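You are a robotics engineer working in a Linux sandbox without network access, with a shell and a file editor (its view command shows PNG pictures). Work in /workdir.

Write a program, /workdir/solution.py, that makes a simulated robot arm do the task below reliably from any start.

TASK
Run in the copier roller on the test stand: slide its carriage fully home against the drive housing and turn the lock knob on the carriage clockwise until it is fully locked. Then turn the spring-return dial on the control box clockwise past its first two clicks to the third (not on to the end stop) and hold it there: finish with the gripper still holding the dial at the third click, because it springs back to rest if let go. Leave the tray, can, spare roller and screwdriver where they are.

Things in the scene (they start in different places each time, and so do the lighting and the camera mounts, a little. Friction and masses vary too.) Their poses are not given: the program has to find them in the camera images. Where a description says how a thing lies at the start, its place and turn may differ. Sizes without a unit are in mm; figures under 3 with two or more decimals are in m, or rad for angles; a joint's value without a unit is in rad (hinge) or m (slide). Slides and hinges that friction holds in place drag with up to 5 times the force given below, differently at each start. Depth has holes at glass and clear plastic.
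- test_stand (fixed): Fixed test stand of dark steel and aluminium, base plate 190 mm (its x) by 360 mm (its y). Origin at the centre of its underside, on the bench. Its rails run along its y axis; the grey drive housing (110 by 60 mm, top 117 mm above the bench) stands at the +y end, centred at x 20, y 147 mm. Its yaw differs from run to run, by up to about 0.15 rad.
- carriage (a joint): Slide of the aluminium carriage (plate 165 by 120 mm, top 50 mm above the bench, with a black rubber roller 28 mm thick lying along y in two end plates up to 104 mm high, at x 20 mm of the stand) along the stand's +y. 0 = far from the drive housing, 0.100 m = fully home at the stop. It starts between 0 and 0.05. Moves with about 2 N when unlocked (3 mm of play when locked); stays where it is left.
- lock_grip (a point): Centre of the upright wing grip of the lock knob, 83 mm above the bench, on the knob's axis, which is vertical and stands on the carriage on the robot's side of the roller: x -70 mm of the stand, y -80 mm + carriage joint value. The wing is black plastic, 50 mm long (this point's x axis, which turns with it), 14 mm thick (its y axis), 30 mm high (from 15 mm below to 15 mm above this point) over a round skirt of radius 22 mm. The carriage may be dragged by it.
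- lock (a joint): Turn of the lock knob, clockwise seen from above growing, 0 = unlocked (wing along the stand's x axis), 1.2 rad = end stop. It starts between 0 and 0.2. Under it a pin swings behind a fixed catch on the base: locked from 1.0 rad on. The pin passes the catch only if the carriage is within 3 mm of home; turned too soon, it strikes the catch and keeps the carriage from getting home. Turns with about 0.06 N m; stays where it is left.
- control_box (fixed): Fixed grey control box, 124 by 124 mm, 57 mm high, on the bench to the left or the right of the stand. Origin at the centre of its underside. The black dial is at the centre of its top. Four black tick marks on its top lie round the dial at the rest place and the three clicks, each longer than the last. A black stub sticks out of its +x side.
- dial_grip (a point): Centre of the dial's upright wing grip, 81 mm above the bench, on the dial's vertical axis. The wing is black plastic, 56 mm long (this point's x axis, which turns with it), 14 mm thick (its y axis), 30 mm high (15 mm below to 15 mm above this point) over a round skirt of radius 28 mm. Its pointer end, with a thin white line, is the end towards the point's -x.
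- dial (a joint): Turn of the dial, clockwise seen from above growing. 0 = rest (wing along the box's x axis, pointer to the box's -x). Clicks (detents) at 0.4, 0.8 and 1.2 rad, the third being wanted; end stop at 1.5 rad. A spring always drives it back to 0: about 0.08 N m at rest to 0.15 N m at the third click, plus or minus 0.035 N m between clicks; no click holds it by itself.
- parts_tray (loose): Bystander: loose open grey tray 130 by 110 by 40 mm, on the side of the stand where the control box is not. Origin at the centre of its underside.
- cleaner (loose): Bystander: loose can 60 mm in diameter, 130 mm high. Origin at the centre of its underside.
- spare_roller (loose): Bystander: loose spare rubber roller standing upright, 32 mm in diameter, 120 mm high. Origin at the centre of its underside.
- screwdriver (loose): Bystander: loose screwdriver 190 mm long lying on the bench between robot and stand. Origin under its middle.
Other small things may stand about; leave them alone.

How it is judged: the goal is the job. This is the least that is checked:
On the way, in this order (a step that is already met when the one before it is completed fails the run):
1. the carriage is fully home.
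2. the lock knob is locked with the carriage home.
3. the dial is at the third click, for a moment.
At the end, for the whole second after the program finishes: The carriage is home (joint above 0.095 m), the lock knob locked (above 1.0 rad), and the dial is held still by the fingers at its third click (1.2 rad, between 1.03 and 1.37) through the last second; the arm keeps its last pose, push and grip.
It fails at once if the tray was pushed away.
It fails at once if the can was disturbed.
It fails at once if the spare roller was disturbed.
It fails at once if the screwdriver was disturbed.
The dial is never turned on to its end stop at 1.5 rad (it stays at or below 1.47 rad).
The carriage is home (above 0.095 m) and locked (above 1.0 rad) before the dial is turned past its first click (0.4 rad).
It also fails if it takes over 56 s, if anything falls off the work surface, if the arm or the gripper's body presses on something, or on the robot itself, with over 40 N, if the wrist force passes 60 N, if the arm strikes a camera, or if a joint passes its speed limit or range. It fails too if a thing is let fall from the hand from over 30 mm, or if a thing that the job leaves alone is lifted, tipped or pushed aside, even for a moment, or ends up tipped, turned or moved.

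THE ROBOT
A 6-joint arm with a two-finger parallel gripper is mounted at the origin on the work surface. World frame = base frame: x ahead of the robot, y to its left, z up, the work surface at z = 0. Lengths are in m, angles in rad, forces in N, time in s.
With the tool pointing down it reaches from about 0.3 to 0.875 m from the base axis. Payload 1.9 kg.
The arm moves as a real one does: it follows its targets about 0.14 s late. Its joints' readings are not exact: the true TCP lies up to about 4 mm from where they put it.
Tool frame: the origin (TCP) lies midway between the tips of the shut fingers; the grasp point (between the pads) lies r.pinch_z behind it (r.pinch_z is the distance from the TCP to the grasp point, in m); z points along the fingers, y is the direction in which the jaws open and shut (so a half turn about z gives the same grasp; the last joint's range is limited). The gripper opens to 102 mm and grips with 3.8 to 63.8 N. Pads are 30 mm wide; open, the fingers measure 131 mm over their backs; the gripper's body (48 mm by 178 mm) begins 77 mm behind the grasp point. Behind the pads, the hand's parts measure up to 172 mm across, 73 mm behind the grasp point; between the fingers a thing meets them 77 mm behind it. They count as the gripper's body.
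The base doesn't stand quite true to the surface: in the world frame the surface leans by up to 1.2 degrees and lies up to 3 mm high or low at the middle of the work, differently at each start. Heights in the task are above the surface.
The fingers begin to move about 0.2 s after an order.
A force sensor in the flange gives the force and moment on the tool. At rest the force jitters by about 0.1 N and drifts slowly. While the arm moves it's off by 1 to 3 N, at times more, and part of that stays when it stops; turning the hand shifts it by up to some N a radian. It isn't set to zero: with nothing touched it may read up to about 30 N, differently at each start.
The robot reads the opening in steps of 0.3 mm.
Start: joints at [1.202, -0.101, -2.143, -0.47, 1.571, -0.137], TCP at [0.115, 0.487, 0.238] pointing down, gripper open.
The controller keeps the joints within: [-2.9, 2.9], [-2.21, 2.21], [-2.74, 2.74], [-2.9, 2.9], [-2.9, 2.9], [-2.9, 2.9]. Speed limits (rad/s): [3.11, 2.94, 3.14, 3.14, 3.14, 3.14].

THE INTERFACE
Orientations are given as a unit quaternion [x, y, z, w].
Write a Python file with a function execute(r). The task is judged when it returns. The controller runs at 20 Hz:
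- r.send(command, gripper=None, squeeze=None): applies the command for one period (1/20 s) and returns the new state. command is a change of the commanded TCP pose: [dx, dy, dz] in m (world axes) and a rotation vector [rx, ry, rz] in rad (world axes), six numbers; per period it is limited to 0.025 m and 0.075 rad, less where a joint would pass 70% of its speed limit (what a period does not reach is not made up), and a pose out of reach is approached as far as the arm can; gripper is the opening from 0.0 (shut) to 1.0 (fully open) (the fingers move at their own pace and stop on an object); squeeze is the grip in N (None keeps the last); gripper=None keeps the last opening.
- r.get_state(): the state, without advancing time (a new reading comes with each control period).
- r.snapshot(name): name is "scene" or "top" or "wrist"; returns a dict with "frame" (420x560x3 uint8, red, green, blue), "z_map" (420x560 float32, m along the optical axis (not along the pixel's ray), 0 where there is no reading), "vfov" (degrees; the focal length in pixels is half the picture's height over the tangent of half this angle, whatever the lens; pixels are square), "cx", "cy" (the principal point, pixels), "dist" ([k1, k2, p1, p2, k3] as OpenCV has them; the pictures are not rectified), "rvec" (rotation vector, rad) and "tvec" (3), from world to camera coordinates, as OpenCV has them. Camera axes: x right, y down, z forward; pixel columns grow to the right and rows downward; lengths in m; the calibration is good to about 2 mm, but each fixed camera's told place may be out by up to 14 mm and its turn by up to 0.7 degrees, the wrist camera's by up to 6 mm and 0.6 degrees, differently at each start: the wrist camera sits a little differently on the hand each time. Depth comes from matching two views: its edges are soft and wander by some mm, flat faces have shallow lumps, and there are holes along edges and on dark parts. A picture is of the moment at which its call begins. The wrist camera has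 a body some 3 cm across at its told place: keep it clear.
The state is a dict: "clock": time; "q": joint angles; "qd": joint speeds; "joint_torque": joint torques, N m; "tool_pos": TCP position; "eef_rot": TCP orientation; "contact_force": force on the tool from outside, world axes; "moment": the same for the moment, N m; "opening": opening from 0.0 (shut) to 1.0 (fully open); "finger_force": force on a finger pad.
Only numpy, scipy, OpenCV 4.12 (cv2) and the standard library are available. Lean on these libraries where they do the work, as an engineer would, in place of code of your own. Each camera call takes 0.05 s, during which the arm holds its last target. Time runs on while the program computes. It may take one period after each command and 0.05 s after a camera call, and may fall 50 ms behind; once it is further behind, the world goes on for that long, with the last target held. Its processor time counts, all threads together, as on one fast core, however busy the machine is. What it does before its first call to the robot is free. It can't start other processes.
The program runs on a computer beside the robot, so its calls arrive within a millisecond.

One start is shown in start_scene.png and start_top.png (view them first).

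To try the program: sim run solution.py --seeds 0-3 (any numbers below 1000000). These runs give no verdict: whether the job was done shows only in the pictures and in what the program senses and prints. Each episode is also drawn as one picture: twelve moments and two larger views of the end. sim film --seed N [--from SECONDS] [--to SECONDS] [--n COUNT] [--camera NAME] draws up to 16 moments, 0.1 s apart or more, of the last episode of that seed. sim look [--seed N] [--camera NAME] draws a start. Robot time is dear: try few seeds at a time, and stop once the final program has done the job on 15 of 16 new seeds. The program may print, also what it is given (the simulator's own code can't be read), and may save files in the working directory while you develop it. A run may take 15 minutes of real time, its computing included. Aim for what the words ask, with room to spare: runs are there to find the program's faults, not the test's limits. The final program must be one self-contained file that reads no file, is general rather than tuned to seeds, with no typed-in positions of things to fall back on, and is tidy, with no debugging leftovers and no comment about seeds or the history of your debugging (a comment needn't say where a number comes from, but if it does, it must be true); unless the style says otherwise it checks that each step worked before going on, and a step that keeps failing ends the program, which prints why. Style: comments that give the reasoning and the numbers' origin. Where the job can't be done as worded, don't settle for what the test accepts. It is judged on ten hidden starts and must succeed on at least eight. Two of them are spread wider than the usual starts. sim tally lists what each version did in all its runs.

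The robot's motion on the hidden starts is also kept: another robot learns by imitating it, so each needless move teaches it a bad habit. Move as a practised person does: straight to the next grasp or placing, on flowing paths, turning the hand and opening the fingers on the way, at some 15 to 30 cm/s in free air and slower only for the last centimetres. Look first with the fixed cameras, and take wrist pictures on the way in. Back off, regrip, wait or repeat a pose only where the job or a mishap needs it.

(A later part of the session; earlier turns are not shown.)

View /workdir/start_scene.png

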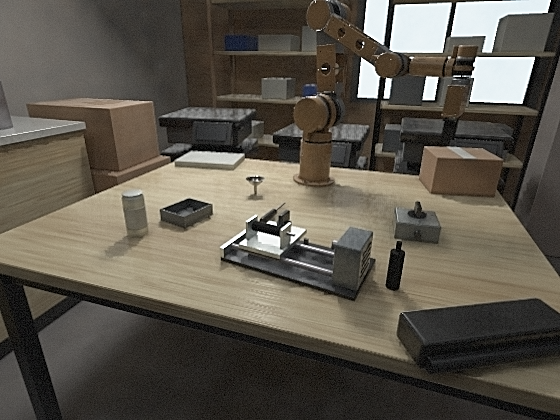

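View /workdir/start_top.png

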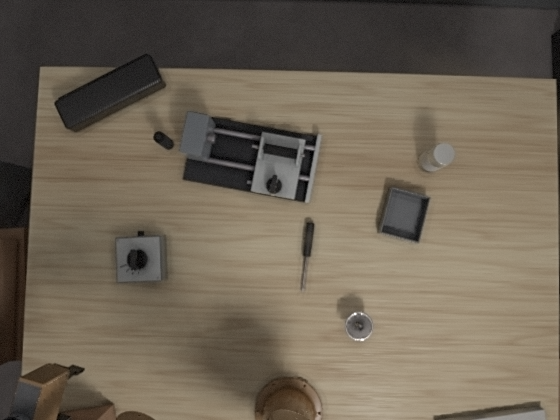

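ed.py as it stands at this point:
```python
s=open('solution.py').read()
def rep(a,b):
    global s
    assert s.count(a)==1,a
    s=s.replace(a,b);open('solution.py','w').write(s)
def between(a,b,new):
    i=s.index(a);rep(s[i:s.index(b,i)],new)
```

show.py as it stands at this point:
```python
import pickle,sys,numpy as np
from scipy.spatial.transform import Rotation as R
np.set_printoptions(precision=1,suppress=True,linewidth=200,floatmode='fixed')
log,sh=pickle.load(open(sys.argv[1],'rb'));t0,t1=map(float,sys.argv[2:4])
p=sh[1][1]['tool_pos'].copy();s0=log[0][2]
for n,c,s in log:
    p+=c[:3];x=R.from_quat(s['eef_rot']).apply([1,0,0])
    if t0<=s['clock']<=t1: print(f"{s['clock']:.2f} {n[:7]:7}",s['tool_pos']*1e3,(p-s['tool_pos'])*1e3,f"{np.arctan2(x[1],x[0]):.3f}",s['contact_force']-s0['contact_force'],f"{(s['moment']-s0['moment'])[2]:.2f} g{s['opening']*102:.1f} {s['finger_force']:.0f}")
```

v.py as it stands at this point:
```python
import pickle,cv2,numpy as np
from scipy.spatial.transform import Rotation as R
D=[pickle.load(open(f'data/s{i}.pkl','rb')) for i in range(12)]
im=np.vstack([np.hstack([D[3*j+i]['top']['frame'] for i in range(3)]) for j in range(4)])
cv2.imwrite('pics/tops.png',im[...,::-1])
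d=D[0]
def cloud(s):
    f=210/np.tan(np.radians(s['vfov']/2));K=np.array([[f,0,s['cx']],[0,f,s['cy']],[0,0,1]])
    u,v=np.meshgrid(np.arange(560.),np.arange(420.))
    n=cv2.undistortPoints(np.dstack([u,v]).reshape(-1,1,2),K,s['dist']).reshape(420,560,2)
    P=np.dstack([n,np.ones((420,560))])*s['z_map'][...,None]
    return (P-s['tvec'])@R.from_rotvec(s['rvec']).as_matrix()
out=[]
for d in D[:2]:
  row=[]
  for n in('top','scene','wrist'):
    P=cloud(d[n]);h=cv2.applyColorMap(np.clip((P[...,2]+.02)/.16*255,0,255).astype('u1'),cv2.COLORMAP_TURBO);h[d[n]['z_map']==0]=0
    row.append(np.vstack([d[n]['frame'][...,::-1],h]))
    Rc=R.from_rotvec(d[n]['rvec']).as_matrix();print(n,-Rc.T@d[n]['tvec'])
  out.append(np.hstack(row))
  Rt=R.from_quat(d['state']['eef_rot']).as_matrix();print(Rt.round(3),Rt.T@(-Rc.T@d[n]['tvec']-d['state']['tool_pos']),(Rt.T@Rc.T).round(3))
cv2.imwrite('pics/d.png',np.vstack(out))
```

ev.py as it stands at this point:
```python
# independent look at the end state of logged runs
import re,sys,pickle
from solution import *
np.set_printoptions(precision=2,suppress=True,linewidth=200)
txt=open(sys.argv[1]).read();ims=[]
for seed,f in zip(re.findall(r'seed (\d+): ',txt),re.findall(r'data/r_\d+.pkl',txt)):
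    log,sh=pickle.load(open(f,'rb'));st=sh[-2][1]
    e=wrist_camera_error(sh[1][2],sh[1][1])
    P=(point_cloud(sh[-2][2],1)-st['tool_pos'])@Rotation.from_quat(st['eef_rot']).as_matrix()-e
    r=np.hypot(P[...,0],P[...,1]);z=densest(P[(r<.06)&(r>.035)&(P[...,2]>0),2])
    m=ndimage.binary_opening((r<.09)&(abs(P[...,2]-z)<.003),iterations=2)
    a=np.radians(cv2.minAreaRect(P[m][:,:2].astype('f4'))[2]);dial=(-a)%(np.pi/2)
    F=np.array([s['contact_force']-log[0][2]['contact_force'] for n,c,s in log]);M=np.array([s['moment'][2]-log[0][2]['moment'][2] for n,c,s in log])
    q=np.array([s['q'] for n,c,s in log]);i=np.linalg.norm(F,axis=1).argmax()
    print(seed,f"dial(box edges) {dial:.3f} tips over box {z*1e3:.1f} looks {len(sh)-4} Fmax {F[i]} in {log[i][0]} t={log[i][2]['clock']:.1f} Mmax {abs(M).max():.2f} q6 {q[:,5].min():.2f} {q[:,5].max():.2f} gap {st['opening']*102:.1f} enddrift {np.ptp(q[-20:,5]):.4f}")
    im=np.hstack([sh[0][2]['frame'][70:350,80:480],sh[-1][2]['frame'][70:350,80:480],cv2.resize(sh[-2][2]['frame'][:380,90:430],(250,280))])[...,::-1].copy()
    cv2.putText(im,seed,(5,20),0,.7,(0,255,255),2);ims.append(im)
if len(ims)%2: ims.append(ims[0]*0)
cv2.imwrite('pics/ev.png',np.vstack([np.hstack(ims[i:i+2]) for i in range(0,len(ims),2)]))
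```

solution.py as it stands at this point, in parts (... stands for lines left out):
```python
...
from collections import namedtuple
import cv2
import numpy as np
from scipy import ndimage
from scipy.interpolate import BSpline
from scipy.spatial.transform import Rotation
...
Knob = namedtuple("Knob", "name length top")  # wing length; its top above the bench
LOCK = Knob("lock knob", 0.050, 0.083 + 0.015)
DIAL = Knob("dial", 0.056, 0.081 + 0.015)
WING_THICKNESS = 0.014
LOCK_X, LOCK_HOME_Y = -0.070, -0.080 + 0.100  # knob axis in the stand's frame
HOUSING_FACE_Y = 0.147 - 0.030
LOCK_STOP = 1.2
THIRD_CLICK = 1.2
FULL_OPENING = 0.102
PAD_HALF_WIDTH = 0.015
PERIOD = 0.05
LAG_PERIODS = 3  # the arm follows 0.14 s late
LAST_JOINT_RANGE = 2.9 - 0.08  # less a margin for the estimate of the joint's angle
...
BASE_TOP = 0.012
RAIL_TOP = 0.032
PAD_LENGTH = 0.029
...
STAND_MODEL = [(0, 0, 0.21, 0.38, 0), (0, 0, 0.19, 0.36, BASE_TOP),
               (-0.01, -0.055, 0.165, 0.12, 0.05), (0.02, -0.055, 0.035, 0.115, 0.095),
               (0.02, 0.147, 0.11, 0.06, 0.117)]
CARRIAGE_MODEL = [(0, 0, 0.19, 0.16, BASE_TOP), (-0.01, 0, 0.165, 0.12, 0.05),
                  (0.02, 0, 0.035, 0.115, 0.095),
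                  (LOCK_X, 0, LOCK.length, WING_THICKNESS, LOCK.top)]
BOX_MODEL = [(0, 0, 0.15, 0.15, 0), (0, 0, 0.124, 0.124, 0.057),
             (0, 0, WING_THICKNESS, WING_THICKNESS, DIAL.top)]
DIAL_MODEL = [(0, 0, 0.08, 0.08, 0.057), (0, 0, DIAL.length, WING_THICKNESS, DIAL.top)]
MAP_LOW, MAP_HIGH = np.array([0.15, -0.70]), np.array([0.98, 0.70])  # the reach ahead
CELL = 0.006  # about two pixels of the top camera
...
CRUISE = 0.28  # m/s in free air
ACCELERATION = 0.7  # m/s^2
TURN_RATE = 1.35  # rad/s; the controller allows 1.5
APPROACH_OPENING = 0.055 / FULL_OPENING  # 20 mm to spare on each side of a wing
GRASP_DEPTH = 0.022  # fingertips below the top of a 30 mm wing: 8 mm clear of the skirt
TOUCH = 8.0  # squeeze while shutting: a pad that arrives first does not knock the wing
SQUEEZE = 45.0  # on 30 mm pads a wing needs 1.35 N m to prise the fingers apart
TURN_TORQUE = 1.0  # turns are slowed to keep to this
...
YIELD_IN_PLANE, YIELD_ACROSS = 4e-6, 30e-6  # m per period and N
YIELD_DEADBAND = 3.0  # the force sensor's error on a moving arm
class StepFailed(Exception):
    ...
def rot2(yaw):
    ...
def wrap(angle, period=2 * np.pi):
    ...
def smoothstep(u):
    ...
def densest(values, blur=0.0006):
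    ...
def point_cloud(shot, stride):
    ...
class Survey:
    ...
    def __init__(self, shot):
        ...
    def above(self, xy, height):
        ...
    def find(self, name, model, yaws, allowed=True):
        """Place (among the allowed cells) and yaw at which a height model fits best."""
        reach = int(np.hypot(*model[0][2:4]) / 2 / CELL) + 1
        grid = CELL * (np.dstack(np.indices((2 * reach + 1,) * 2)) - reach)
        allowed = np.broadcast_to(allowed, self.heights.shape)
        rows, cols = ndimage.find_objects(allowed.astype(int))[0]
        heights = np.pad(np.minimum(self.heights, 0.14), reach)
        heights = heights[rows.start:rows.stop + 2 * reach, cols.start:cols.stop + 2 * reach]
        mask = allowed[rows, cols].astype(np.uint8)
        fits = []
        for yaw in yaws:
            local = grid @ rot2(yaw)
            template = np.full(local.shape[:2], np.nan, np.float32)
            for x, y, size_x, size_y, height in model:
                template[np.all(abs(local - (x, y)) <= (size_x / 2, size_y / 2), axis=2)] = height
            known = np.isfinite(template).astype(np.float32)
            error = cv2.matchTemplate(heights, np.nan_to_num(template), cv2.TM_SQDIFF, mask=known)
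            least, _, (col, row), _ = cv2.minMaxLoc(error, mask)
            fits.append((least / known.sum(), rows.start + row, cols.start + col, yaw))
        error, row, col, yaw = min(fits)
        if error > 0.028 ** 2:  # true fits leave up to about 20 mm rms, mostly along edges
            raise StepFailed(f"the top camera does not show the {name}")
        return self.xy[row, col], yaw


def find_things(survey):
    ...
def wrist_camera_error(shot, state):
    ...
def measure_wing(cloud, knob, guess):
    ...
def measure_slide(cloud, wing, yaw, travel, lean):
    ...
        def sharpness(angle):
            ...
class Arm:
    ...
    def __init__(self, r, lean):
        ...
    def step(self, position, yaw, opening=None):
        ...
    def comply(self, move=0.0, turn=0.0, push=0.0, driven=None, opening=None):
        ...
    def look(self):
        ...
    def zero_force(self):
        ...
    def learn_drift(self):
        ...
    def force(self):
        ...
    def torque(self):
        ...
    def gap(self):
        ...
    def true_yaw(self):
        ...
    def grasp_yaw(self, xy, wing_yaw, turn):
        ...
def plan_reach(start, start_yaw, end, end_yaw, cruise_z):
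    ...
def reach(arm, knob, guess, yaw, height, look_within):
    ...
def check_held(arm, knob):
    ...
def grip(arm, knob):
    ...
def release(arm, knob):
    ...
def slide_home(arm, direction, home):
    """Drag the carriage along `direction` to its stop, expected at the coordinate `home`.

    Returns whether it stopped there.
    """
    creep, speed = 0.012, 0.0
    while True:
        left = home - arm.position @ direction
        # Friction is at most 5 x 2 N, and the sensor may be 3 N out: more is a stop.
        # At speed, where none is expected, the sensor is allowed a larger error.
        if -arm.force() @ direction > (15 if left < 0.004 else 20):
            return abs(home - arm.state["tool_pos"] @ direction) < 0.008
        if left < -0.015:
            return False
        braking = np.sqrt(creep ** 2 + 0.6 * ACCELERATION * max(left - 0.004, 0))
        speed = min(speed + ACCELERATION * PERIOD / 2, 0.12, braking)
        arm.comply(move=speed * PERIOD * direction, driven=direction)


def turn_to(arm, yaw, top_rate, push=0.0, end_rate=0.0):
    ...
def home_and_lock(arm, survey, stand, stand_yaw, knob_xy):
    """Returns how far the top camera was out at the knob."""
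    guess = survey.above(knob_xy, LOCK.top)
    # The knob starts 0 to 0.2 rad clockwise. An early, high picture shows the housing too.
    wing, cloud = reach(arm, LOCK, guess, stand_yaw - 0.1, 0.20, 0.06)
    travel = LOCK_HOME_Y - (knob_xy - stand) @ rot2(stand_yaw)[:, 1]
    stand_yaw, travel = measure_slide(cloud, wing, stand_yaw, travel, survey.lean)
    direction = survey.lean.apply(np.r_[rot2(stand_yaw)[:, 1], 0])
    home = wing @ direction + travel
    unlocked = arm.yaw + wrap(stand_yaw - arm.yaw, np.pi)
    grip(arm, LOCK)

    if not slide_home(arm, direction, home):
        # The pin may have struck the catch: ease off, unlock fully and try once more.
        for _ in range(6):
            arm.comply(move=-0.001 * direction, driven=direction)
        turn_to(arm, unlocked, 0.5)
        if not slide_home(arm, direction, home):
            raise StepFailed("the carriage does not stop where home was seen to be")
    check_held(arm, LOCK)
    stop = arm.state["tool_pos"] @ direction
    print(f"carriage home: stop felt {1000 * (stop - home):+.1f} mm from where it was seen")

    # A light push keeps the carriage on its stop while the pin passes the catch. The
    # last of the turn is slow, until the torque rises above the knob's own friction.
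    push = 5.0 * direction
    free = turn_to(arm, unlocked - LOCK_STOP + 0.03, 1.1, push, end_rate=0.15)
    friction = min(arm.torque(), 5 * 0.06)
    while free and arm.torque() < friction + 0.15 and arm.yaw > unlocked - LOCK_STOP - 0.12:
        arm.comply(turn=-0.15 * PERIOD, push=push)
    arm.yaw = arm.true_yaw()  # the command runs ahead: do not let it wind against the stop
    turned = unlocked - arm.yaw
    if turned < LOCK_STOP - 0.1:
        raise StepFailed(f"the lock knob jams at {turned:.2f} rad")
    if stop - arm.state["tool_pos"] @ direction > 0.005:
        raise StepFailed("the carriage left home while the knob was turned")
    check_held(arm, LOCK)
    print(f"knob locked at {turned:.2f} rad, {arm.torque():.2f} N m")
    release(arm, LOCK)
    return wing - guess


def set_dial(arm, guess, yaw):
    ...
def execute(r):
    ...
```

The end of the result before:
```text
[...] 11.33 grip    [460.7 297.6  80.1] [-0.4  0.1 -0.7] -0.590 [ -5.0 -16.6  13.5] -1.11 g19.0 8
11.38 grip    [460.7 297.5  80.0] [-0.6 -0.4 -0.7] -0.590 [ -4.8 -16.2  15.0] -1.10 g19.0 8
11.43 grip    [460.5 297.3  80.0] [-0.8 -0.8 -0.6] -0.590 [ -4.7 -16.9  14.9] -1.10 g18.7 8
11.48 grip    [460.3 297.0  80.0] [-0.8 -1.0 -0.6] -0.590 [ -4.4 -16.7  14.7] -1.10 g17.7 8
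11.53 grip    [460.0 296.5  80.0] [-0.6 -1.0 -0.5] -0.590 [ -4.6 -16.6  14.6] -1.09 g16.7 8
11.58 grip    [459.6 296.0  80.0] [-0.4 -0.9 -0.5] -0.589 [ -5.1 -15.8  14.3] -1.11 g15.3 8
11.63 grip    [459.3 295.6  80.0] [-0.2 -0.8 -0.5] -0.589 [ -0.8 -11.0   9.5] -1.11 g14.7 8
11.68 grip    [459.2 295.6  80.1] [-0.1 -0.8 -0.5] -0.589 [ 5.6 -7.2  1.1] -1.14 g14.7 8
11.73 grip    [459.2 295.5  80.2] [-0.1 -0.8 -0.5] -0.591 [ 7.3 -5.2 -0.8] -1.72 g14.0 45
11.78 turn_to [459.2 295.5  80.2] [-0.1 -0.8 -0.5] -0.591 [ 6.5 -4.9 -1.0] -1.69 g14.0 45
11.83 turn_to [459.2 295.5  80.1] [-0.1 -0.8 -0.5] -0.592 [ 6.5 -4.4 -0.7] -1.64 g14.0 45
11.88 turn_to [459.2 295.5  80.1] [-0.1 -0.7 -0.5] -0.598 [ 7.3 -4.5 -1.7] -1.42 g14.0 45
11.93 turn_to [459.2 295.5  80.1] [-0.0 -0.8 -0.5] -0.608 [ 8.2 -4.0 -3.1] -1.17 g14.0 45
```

```bash
cd /workdir; python3 - <<'E'
from ed import *
rep("friction = min(arm.torque(), 5 * 0.06)","friction = arm.torque()")
E
cat solution.py tail.py > dbg.py
sed 's/^    grip(arm, LOCK)/    grip(arm, LOCK); turn_to(arm, unlocked-1.1, 1.0)/' dbg.py > stress.py; cat >> stress.py <<'E'
_mw=measure_wing;_n={}
def measure_wing(c,k,g):
    _n[k]=_n.get(k,0)+1
    return _mw(c,k,g) if _n[k]>2 else None
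E
sim run stress.py --seeds 4 | tee a.log; python3 ev.py a.log
sed 's/^        if error > 0.028/        print(name[:5],round(error**.5*1e3,1),end=" ")\n&/' solution.py > s2.py; python3 - <<'E'
from s2 import *
import pickle
for i in range(12): find_things(Survey(pickle.load(open(f'data/s{i}.pkl','rb'))['top']));print()
E
```

```text
seed 4: ran (22.42 s, 0.12 s of it while the program computed)
  peaks (forces smoothed over 0.04 s; joint_speed as a share of its limit): {'wrist_N': 56.75, 'joint_speed': 0.53}
  printed:
    carriage home: stop felt -1.0 mm from where it was seen
    knob locked at 1.21 rad, 0.56 N m
    dial held at 1.20 rad against 0.27 N m
    data/r_55595.pkl
seed 4 drawn, picture: /workdir/pics/film_24_4.png
1 run
4 dial(box edges) 1.172 tips over box 17.9 looks 6 Fmax [ 34.8  -31.53 -29.19] in home_and_lock t=7.0 Mmax 1.13 q6 -0.65 0.89 gap 14.0 enddrift 0.0004
test  18.0 test  17.8 carri 15.5 contr 15.1 dial 9.5 
test  17.5 test  16.8 carri 14.2 contr 14.6 dial 11.4 
test  22.5 test  22.1 carri 16.6 contr 14.3 dial 10.7 
test  21.6 test  20.2 carri 13.7 contr 14.2 dial 9.0 
test  16.7 test  16.7 carri 14.6 contr 14.8 dial 10.2 
test  21.9 test  20.5 carri 16.5 contr 16.1 dial 9.6 
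test  17.5 test  17.4 carri 14.0 contr 16.5 dial 14.2 
test  18.7 test  17.3 carri 13.8 contr 13.8 dial 9.3 
test  19.7 test  18.3 carri 12.2 contr 15.7 dial 10.8 
test  22.4 test  22.1 carri 17.7 contr 16.2 dial 10.5 
test  17.9 test  16.4 carri 14.2 contr 16.0 dial 11.9 
test  17.9 test  17.9 carri 15.7 contr 15.7 dial 10.1
```

```bash
cd /workdir; python3 show.py data/r_55595.pkl 6.3 8.0
```

```text
6.32 slide_h [ 601.1 -122.7   80.6] [-0.9  5.6 -0.4] -0.959 [5.2 2.0 3.7] 0.22 g14.0 45
6.37 slide_h [ 600.9 -122.1   80.6] [-1.2  8.5 -0.4] -0.963 [8.0 2.0 1.2] 0.23 g14.0 45
6.42 slide_h [ 600.7 -120.4   80.6] [-1.6 11.1 -0.4] -0.965 [9.1 1.8 1.1] 0.21 g14.0 45
6.47 slide_h [ 600.3 -117.6   80.6] [-1.9 13.6 -0.4] -0.967 [ 8.8  2.1 -0.5] 0.22 g14.0 45
6.52 slide_h [ 599.9 -113.8   80.7] [-2.2 15.8 -0.4] -0.967 [9.5 2.6 0.3] 0.22 g14.0 45
6.57 slide_h [ 599.2 -109.1   80.6] [-2.4 17.1 -0.3] -0.967 [9.6 3.1 0.2] 0.22 g14.0 45
6.62 slide_h [ 598.6 -103.7   80.6] [-2.5 17.6 -0.3] -0.967 [ 9.5  2.2 -0.4] 0.21 g14.0 45
6.67 slide_h [597.8 -97.8  80.6] [-2.5 17.8 -0.3] -0.967 [ 9.8  2.4 -0.8] 0.17 g14.0 45
6.72 slide_h [597.0 -91.7  80.6] [-2.4 17.4 -0.3] -0.967 [ 9.4  2.8 -1.3] 0.11 g14.0 45
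6.77 slide_h [596.2 -85.7  80.6] [-2.3 16.5 -0.3] -0.967 [ 9.3  3.0 -1.5] 0.08 g14.0 45
6.82 slide_h [595.5 -79.9  80.6] [-2.1 15.3 -0.2] -0.966 [ 9.3  3.8 -1.7] 0.08 g14.0 45
6.87 slide_h [594.7 -74.4  80.5] [-1.9 13.8 -0.2] -0.966 [ 9.1  2.9 -1.7] 0.08 g14.0 45
6.92 slide_h [594.1 -70.6  80.7] [-1.7 13.4 -0.3] -0.966 [ 21.2 -12.0 -14.4] 0.22 g14.0 45
6.97 home_an [593.6 -69.3  80.8] [-0.9 11.3 -0.5] -0.967 [ 33.4 -25.8 -28.5] 0.39 g14.0 45
7.02 home_an [593.4 -68.6  81.0] [-0.5  9.9 -0.8] -0.968 [ 34.8 -31.5 -29.2] 0.44 g14.0 45
7.07 home_an [593.4 -68.6  81.0] [-0.2  9.1 -0.9] -0.970 [ 34.0 -32.1 -29.4] 0.47 g14.0 45
7.12 home_an [593.4 -68.5  81.0] [ 0.1  8.3 -1.0] -0.970 [ 33.9 -31.6 -29.1] 0.47 g14.0 45
7.17 home_an [593.4 -68.6  80.9] [ 0.3  7.6 -1.1] -0.971 [ 29.8 -28.0 -22.7] 0.43 g14.0 45
7.22 home_an [593.5 -68.6  80.9] [ 0.5  6.9 -1.2] -0.971 [ 21.4 -24.3 -15.8] 0.36 g14.0 45
7.27 turn_to [593.6 -68.8  80.8] [ 0.4  6.3 -1.1] -0.971 [ 14.1 -21.0  -7.5] 0.24 g14.0 45
7.32 turn_to [593.7 -68.9  80.8] [ 0.2  5.7 -1.1] -0.968 [ 10.2 -18.7  -3.2] 0.17 g14.0 45
7.37 turn_to [593.7 -69.0  80.8] [ 0.1  5.3 -1.1] -0.961 [  8.2 -15.7  -0.6] 0.10 g14.0 45
7.42 turn_to [593.7 -69.1  80.7] [ 0.0  4.8 -1.1] -0.950 [  7.6 -14.0  -1.1] 0.11 g14.0 45
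7.47 turn_to [593.7 -69.2  80.7] [-0.0  4.4 -1.1] -0.935 [  7.7 -12.4  -0.6] 0.09 g14.0 45
7.52 turn_to [593.7 -69.3  80.7] [-0.1  4.1 -1.1] -0.916 [  6.5 -11.1  -0.4] 0.06 g14.0 45
7.57 turn_to [593.7 -69.3  80.7] [-0.2  3.8 -1.1] -0.894 [ 7.5 -9.8  0.2] 0.05 g14.0 45
7.62 turn_to [593.7 -69.4  80.7] [-0.2  3.5 -1.1] -0.870 [ 8.1 -8.7 -0.1] 0.05 g14.0 45
7.67 turn_to [593.8 -69.5  80.7] [-0.3  3.2 -1.1] -0.846 [ 8.8 -7.4 -1.0] 0.04 g14.0 45
7.72 turn_to [593.8 -69.6  80.8] [-0.4  3.0 -1.1] -0.821 [ 9.7 -7.0 -0.6] 0.01 g14.0 45
7.77 turn_to [593.8 -69.7  80.7] [-0.4  2.8 -1.1] -0.796 [11.2 -6.4 -1.2] -0.00 g14.0 45
7.82 turn_to [593.8 -69.8  80.7] [-0.4  2.7 -1.1] -0.771 [12.5 -6.0 -2.1] 0.01 g14.0 45
7.87 turn_to [593.8 -69.8  80.7] [-0.4  2.5 -1.1] -0.746 [13.2 -4.6 -2.4] 0.00 g14.0 45
7.92 turn_to [593.9 -69.9  80.8] [-0.5  2.3 -1.2] -0.721 [12.5 -3.5 -3.0] 0.01 g14.0 45
7.97 turn_to [593.9 -69.9  80.8] [-0.5  2.2 -1.2] -0.696 [12.5 -3.2 -3.2] 0.02 g14.0 45
```

```bash
cd /workdir; python3 - <<'E'
from ed import *
rep('''        for _ in range(6):
            arm.comply(move=-0.001 * direction, driven=direction)
''','''        # The command was running ahead of the hand, so that lead is taken back at once.
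        lead = (arm.position - arm.state["tool_pos"]) @ direction
        arm.comply(move=-(lead + 0.002) * direction, driven=direction)
''')
rep("0.028 ** 2:  # true fits leave up to about 20 mm","0.033 ** 2:  # true fits leave up to about 23 mm")
rep("PERIOD / 2, 0.12, braking","PERIOD / 2, 0.10, braking")
from solution import *
import pickle,glob
for f in glob.glob('data/w_*'):
    L=pickle.load(open(f,'rb'));s=Survey(L['top']);st,yaw,k,dl,dy=find_things(s)
    c=point_cloud(L['shots'][1][1],2);w=measure_wing(c,LOCK,s.above(k,LOCK.top))
    h=((c.reshape(-1,3)-w[0])@s.lean.as_matrix())[:,2]+LOCK.top
    print(densest(h[(h>.006)&(h<.02)]),densest(h[(h>.024)&(h<.036)]))
E
cat solution.py tail.py > dbg.py
sed 's/^    grip(arm, LOCK)/    grip(arm, LOCK); turn_to(arm, unlocked-1.1, 1.0)/' dbg.py > stress.py; sim run stress.py --seeds 4
sim run dbg.py --seeds 100-107 > a.log; grep -v -e drawn -e data/ -e printed a.log | sed 's/peaks.*limit)//'; python3 ev.py a.log
```

View /workdir/pics/ev.png

```text
0.011622101237626935 0.034103948413758065
0.01340489945551991 0.03430772485921074
0.012500323728103524 0.03491172262124618
seed 4: ran (21.67 s, 0.12 s of it while the program computed)
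  peaks (forces smoothed over 0.04 s; joint_speed as a share of its limit): {'wrist_N': 48.74, 'joint_speed': 0.53}
  printed:
    carriage home: stop felt -1.1 mm from where it was seen
    knob locked at 1.21 rad, 0.38 N m
    dial held at 1.20 rad against 0.26 N m
    data/r_55595.pkl
seed 4 drawn, picture: /workdir/pics/film_25_4.png
1 run
seed 100: ran (18.22 s, 0.17 s of it while the program computed)
  : {'wrist_N': 21.55, 'joint_speed': 0.35}
    carriage home: stop felt +1.1 mm from where it was seen
    knob locked at 1.20 rad, 0.30 N m
    dial held at 1.20 rad against 0.15 N m
seed 101: ran (20.69 s, 0.14 s of it while the program computed)
  : {'wrist_N': 32.75, 'joint_speed': 0.35}
    carriage home: stop felt +0.5 mm from where it was seen
    knob locked at 1.21 rad, 1.64 N m
    dial held at 1.20 rad against 0.86 N m
seed 102: ran (17.67 s, 0.12 s of it while the program computed)
  : {'wrist_N': 24.45, 'joint_speed': 0.48}
    carriage home: stop felt +1.2 mm from where it was seen
    knob locked at 1.21 rad, 0.52 N m
    dial held at 1.20 rad against 0.28 N m
seed 103: ran (17.83 s, 0.13 s of it while the program computed)
  : {'wrist_N': 35.69, 'joint_speed': 0.35}
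    carriage home: stop felt +1.0 mm from where it was seen
    knob locked at 1.21 rad, 0.44 N m
    dial held at 1.20 rad against 0.20 N m
seed 104: ran (17.12 s, 0.07 s of it while the program computed)
  : {'wrist_N': 25.81, 'joint_speed': 0.35}
    carriage home: stop felt +0.9 mm from where it was seen
    knob locked at 1.20 rad, 0.39 N m
    dial held at 1.20 rad against 0.04 N m
seed 105: ran (17.47 s, 0.07 s of it while the program computed)
  : {'wrist_N': 25.71, 'joint_speed': 0.53}
    carriage home: stop felt -1.2 mm from where it was seen
    knob locked at 1.21 rad, 0.42 N m
    dial held at 1.20 rad against 0.24 N m
seed 106: ran (18.06 s, 0.16 s of it while the program computed)
  : {'wrist_N': 23.05, 'joint_speed': 0.35}
    carriage home: stop felt -0.4 mm from where it was seen
    knob locked at 1.20 rad, 0.32 N m
    dial held at 1.20 rad against 0.09 N m
seed 107: ran (17.4 s, 0.1 s of it while the program computed)
  : {'wrist_N': 27.98, 'joint_speed': 0.5}
    carriage home: stop felt -1.2 mm from where it was seen
    knob locked at 1.21 rad, 0.95 N m
    dial held at 1.20 rad against 0.42 N m
8 run
100 dial(box edges) 1.187 tips over box 18.5 looks 2 Fmax [-14.65   0.46  14.78] in slide_home t=5.1 Mmax 1.21 q6 -0.38 1.24 gap 14.0 enddrift 0.0004
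101 dial(box edges) 1.188 tips over box 18.7 looks 2 Fmax [ 29.66 -17.61 -17.25] in turn_to t=6.3 Mmax 2.50 q6 -0.54 0.71 gap 14.0 enddrift 0.0001
102 dial(box edges) 1.217 tips over box 18.3 looks 2 Fmax [-10.93 -17.38  12.78] in turn_to t=6.2 Mmax 1.12 q6 -0.51 1.37 gap 14.0 enddrift 0.0002
103 dial(box edges) 1.203 tips over box 17.6 looks 2 Fmax [ 20.39 -21.64 -21.38] in turn_to t=6.7 Mmax 1.02 q6 -0.63 1.77 gap 14.0 enddrift 0.0009
104 dial(box edges) 1.195 tips over box 17.8 looks 2 Fmax [ 14.09 -18.86 -10.97] in turn_to t=6.3 Mmax 1.31 q6 -0.37 1.56 gap 14.0 enddrift 0.0005
105 dial(box edges) 1.208 tips over box 17.6 looks 2 Fmax [ -8.91 -24.11  15.16] in turn_to t=6.1 Mmax 1.32 q6 -0.90 1.42 gap 14.0 enddrift 0.0004
106 dial(box edges) 1.177 tips over box 18.6 looks 2 Fmax [ 14.91 -21.59 -10.45] in turn_to t=6.6 Mmax 1.16 q6 -0.44 1.53 gap 14.0 enddrift 0.0005
107 dial(box edges) 1.182 tips over box 18.6 looks 2 Fmax [  8.9  -20.62 -13.9 ] in turn_to t=5.8 Mmax 0.81 q6 -0.85 0.94 gap 14.0 enddrift 0.0003
```

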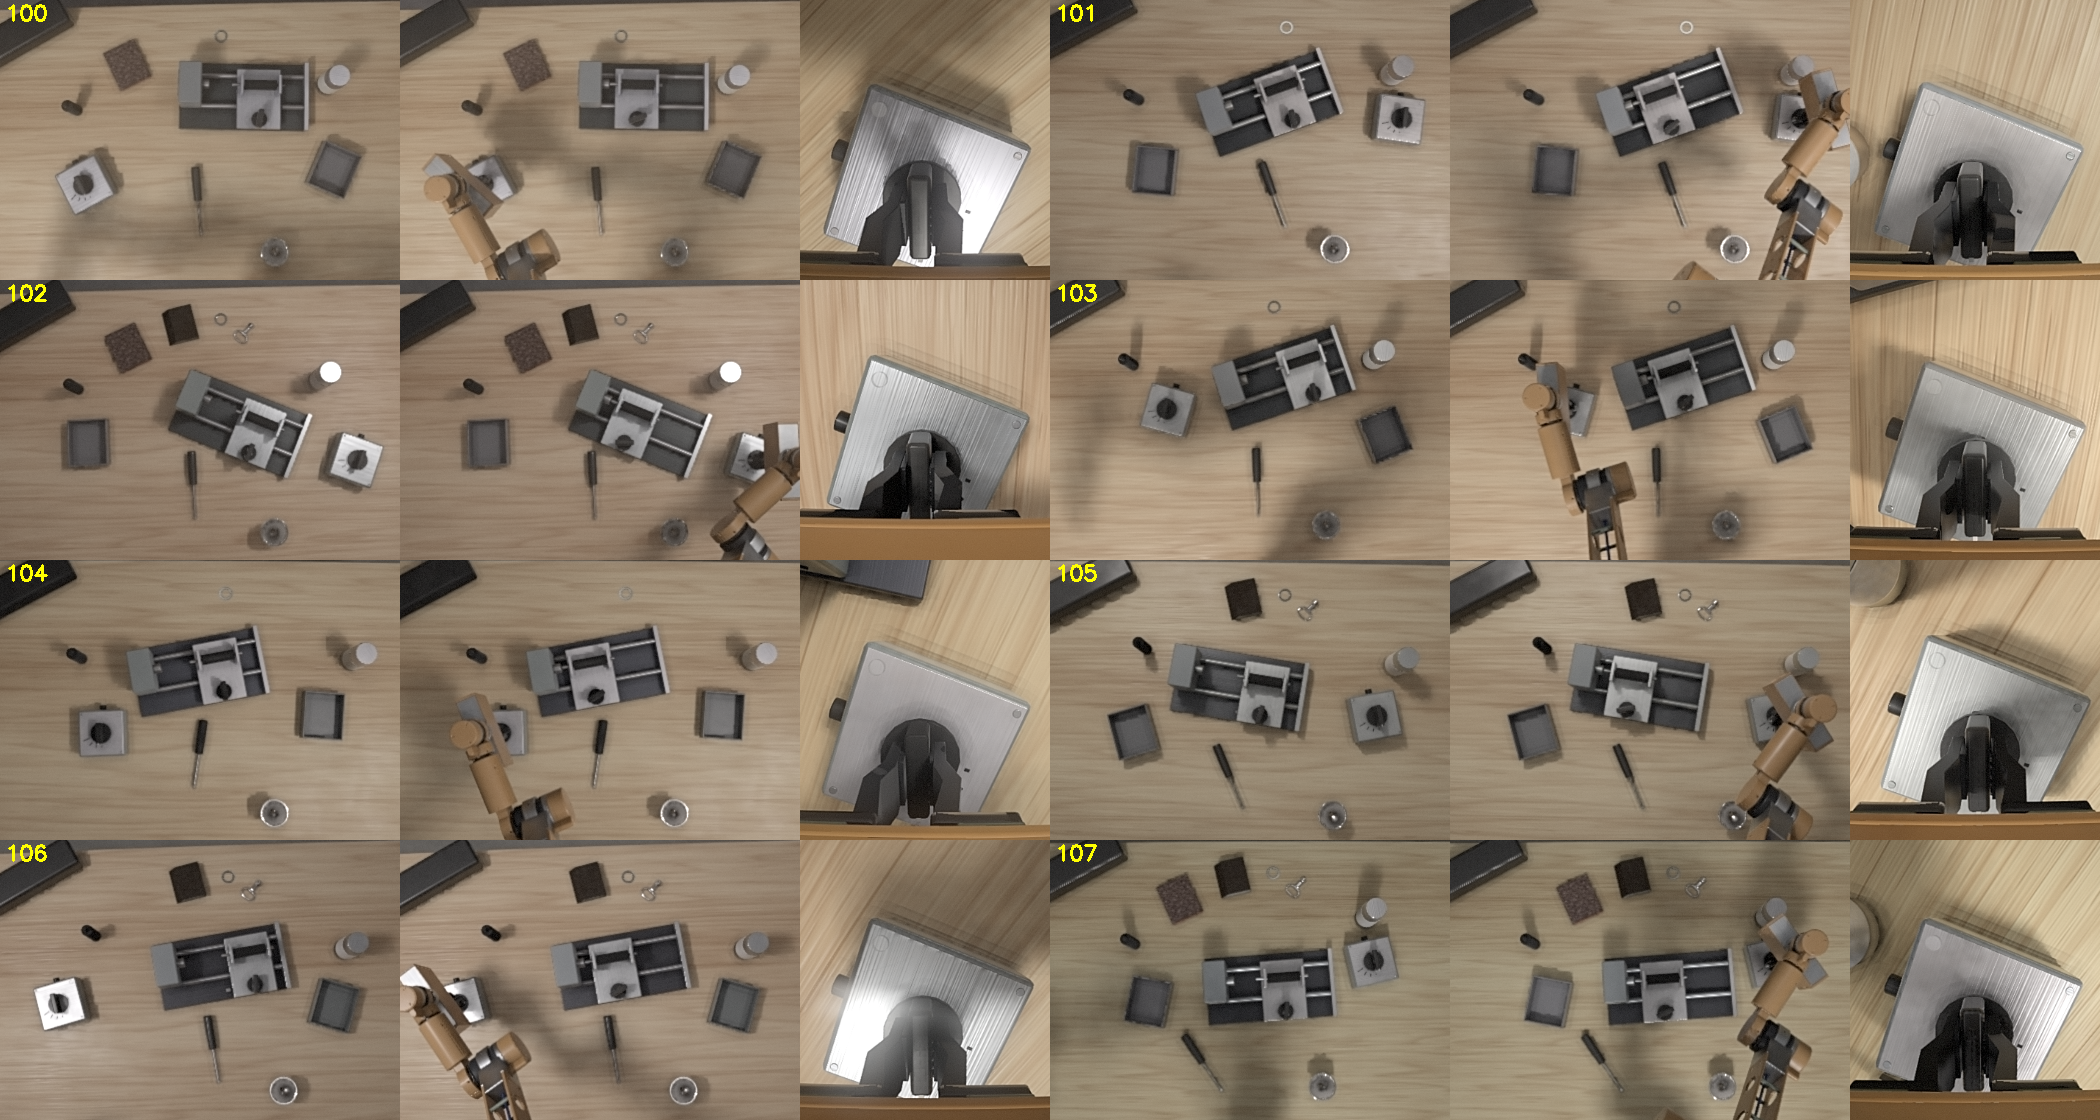

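```bash
cd /workdir; cp a.log b.log; python3 - <<'E'
import pickle,re,numpy as np,cv2
from scipy.spatial.transform import Rotation as R
ims=[]
for f in re.findall(r'data/r_\d+.pkl',open('b.log').read())+['data/r_74360.pkl']:
    log,sh=pickle.load(open(f,'rb'));im=np.full((400,560,3),255,'u1');im[250]=180;im[[150,350,50]]=225;im[:,320]=200;g=0;prev=''
    for n,c,s in log:
        g+=(n=='grip' and prev!='grip');prev=n
        x=R.from_quat(s['eef_rot']).apply([1,0,0]);y=np.arctan2(x[1],x[0]);m=s['moment'][2]-log[0][2]['moment'][2]
        cv2.circle(im,(int(320+150*y),int(250-100*m)),2,[(0,0,0),(255,0,0)][g] if n=='reach' else [0,(0,0,255),(0,160,0)][g],-1)
    cv2.putText(im,f,(5,20),0,.6,0);ims.append(im)
cv2.imwrite('pics/m.png',np.vstack([np.hstack(ims[i:i+3]) for i in(0,3,6)]))
E
python3 show.py $(grep -o 'data/r.*' b.log | sed -n 4p) 5.9 7.4
```

View /workdir/pics/m.png

```text
5.93 slide_h [574.4 -80.6  76.0] [-1.1  2.5 -0.5] 0.264 [ 3.0 -8.8 -1.7] 0.01 g14.0 45
5.98 slide_h [574.3 -80.0  76.1] [-1.2  2.6 -0.5] 0.264 [ 3.2 -9.1 -2.1] 0.03 g14.0 45
6.03 slide_h [574.1 -79.4  76.0] [-1.1  2.6 -0.5] 0.264 [ 3.2 -9.4 -2.2] 0.05 g14.0 45
6.08 slide_h [573.9 -78.9  76.0] [-1.1  2.6 -0.5] 0.264 [ 3.1 -9.1 -2.2] 0.04 g14.0 45
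6.13 slide_h [573.7 -78.3  76.0] [-1.1  2.6 -0.5] 0.264 [ 3.1 -9.1 -2.4] 0.04 g14.0 45
6.18 slide_h [573.5 -77.7  76.0] [-1.1  2.6 -0.4] 0.263 [ 2.9 -9.5 -2.4] 0.04 g14.0 45
6.23 slide_h [573.4 -77.2  76.1] [-1.1  2.7 -0.5] 0.263 [ 3.1 -9.6 -2.2] 0.05 g14.0 45
6.28 slide_h [573.2 -76.6  76.0] [-1.1  2.6 -0.5] 0.264 [ 2.7 -9.2 -2.2] 0.04 g14.0 45
6.33 slide_h [573.0 -76.5  76.1] [-1.1  3.2 -0.5] 0.263 [ 10.6 -14.1 -11.2] 0.05 g14.0 45
6.38 slide_h [573.0 -76.4  76.1] [-1.2  3.7 -0.6] 0.263 [ 14.7 -16.5 -14.5] 0.08 g14.0 45
6.43 turn_to [573.0 -76.3  76.2] [-1.2  3.6 -0.7] 0.263 [ 16.8 -18.4 -16.3] 0.15 g14.0 45
6.48 turn_to [573.0 -76.3  76.2] [-1.2  3.4 -0.8] 0.260 [ 18.9 -19.6 -18.3] 0.19 g14.0 45
6.53 turn_to [572.9 -76.3  76.2] [-1.1  3.2 -0.8] 0.253 [ 19.0 -20.7 -18.6] 0.18 g14.0 45
6.58 turn_to [573.0 -76.4  76.2] [-1.1  3.0 -0.9] 0.243 [ 19.1 -21.1 -19.6] 0.16 g14.0 45
6.63 turn_to [573.0 -76.4  76.2] [-1.1  2.8 -1.0] 0.231 [ 19.2 -21.2 -19.6] 0.18 g14.0 45
6.68 turn_to [573.0 -76.4  76.2] [-1.0  2.5 -1.0] 0.214 [ 19.3 -21.4 -21.0] 0.17 g14.0 45
6.73 turn_to [573.0 -76.4  76.2] [-1.0  2.3 -1.1] 0.195 [ 20.4 -21.6 -21.4] 0.18 g14.0 45
6.78 turn_to [573.0 -76.5  76.2] [-1.0  2.1 -1.2] 0.170 [ 19.1 -21.6 -20.1] 0.19 g14.0 45
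6.83 turn_to [573.0 -76.5  76.2] [-1.0  2.0 -1.3] 0.141 [ 18.1 -21.0 -18.0] 0.21 g14.0 45
6.88 turn_to [573.0 -76.6  76.2] [-1.0  1.8 -1.3] 0.105 [ 16.2 -18.6 -16.3] 0.17 g14.0 45
6.93 turn_to [573.1 -76.7  76.1] [-1.0  1.8 -1.4] 0.062 [ 16.4 -18.3 -15.9] 0.20 g14.0 45
6.98 turn_to [573.1 -76.8  76.1] [-1.0  1.7 -1.4] 0.014 [ 14.6 -17.7 -14.1] 0.19 g14.0 45
7.03 turn_to [573.1 -76.9  76.1] [-1.0  1.6 -1.5] -0.037 [ 13.7 -18.2 -12.1] 0.18 g14.0 45
7.08 turn_to [573.1 -77.1  76.1] [-1.0  1.6 -1.5] -0.090 [ 11.9 -15.8 -10.9] 0.19 g14.0 45
7.13 turn_to [573.1 -77.2  76.1] [-1.0  1.5 -1.5] -0.144 [ 11.2 -16.5  -8.9] 0.21 g14.0 45
7.18 turn_to [573.1 -77.3  76.1] [-1.0  1.5 -1.5] -0.199 [ 10.1 -16.4  -8.1] 0.21 g14.0 45
7.23 turn_to [573.1 -77.4  76.1] [-1.0  1.5 -1.6] -0.253 [  8.3 -16.2  -7.4] 0.18 g14.0 45
7.28 turn_to [573.1 -77.5  76.1] [-0.9  1.5 -1.6] -0.308 [  7.6 -16.0  -5.7] 0.18 g14.0 45
7.33 turn_to [573.1 -77.6  76.0] [-0.9  1.4 -1.6] -0.363 [  6.4 -15.8  -5.4] 0.19 g14.0 45
7.38 turn_to [573.1 -77.7  76.1] [-1.0  1.4 -1.6] -0.418 [  5.2 -14.7  -4.5] 0.19 g14.0 45
```

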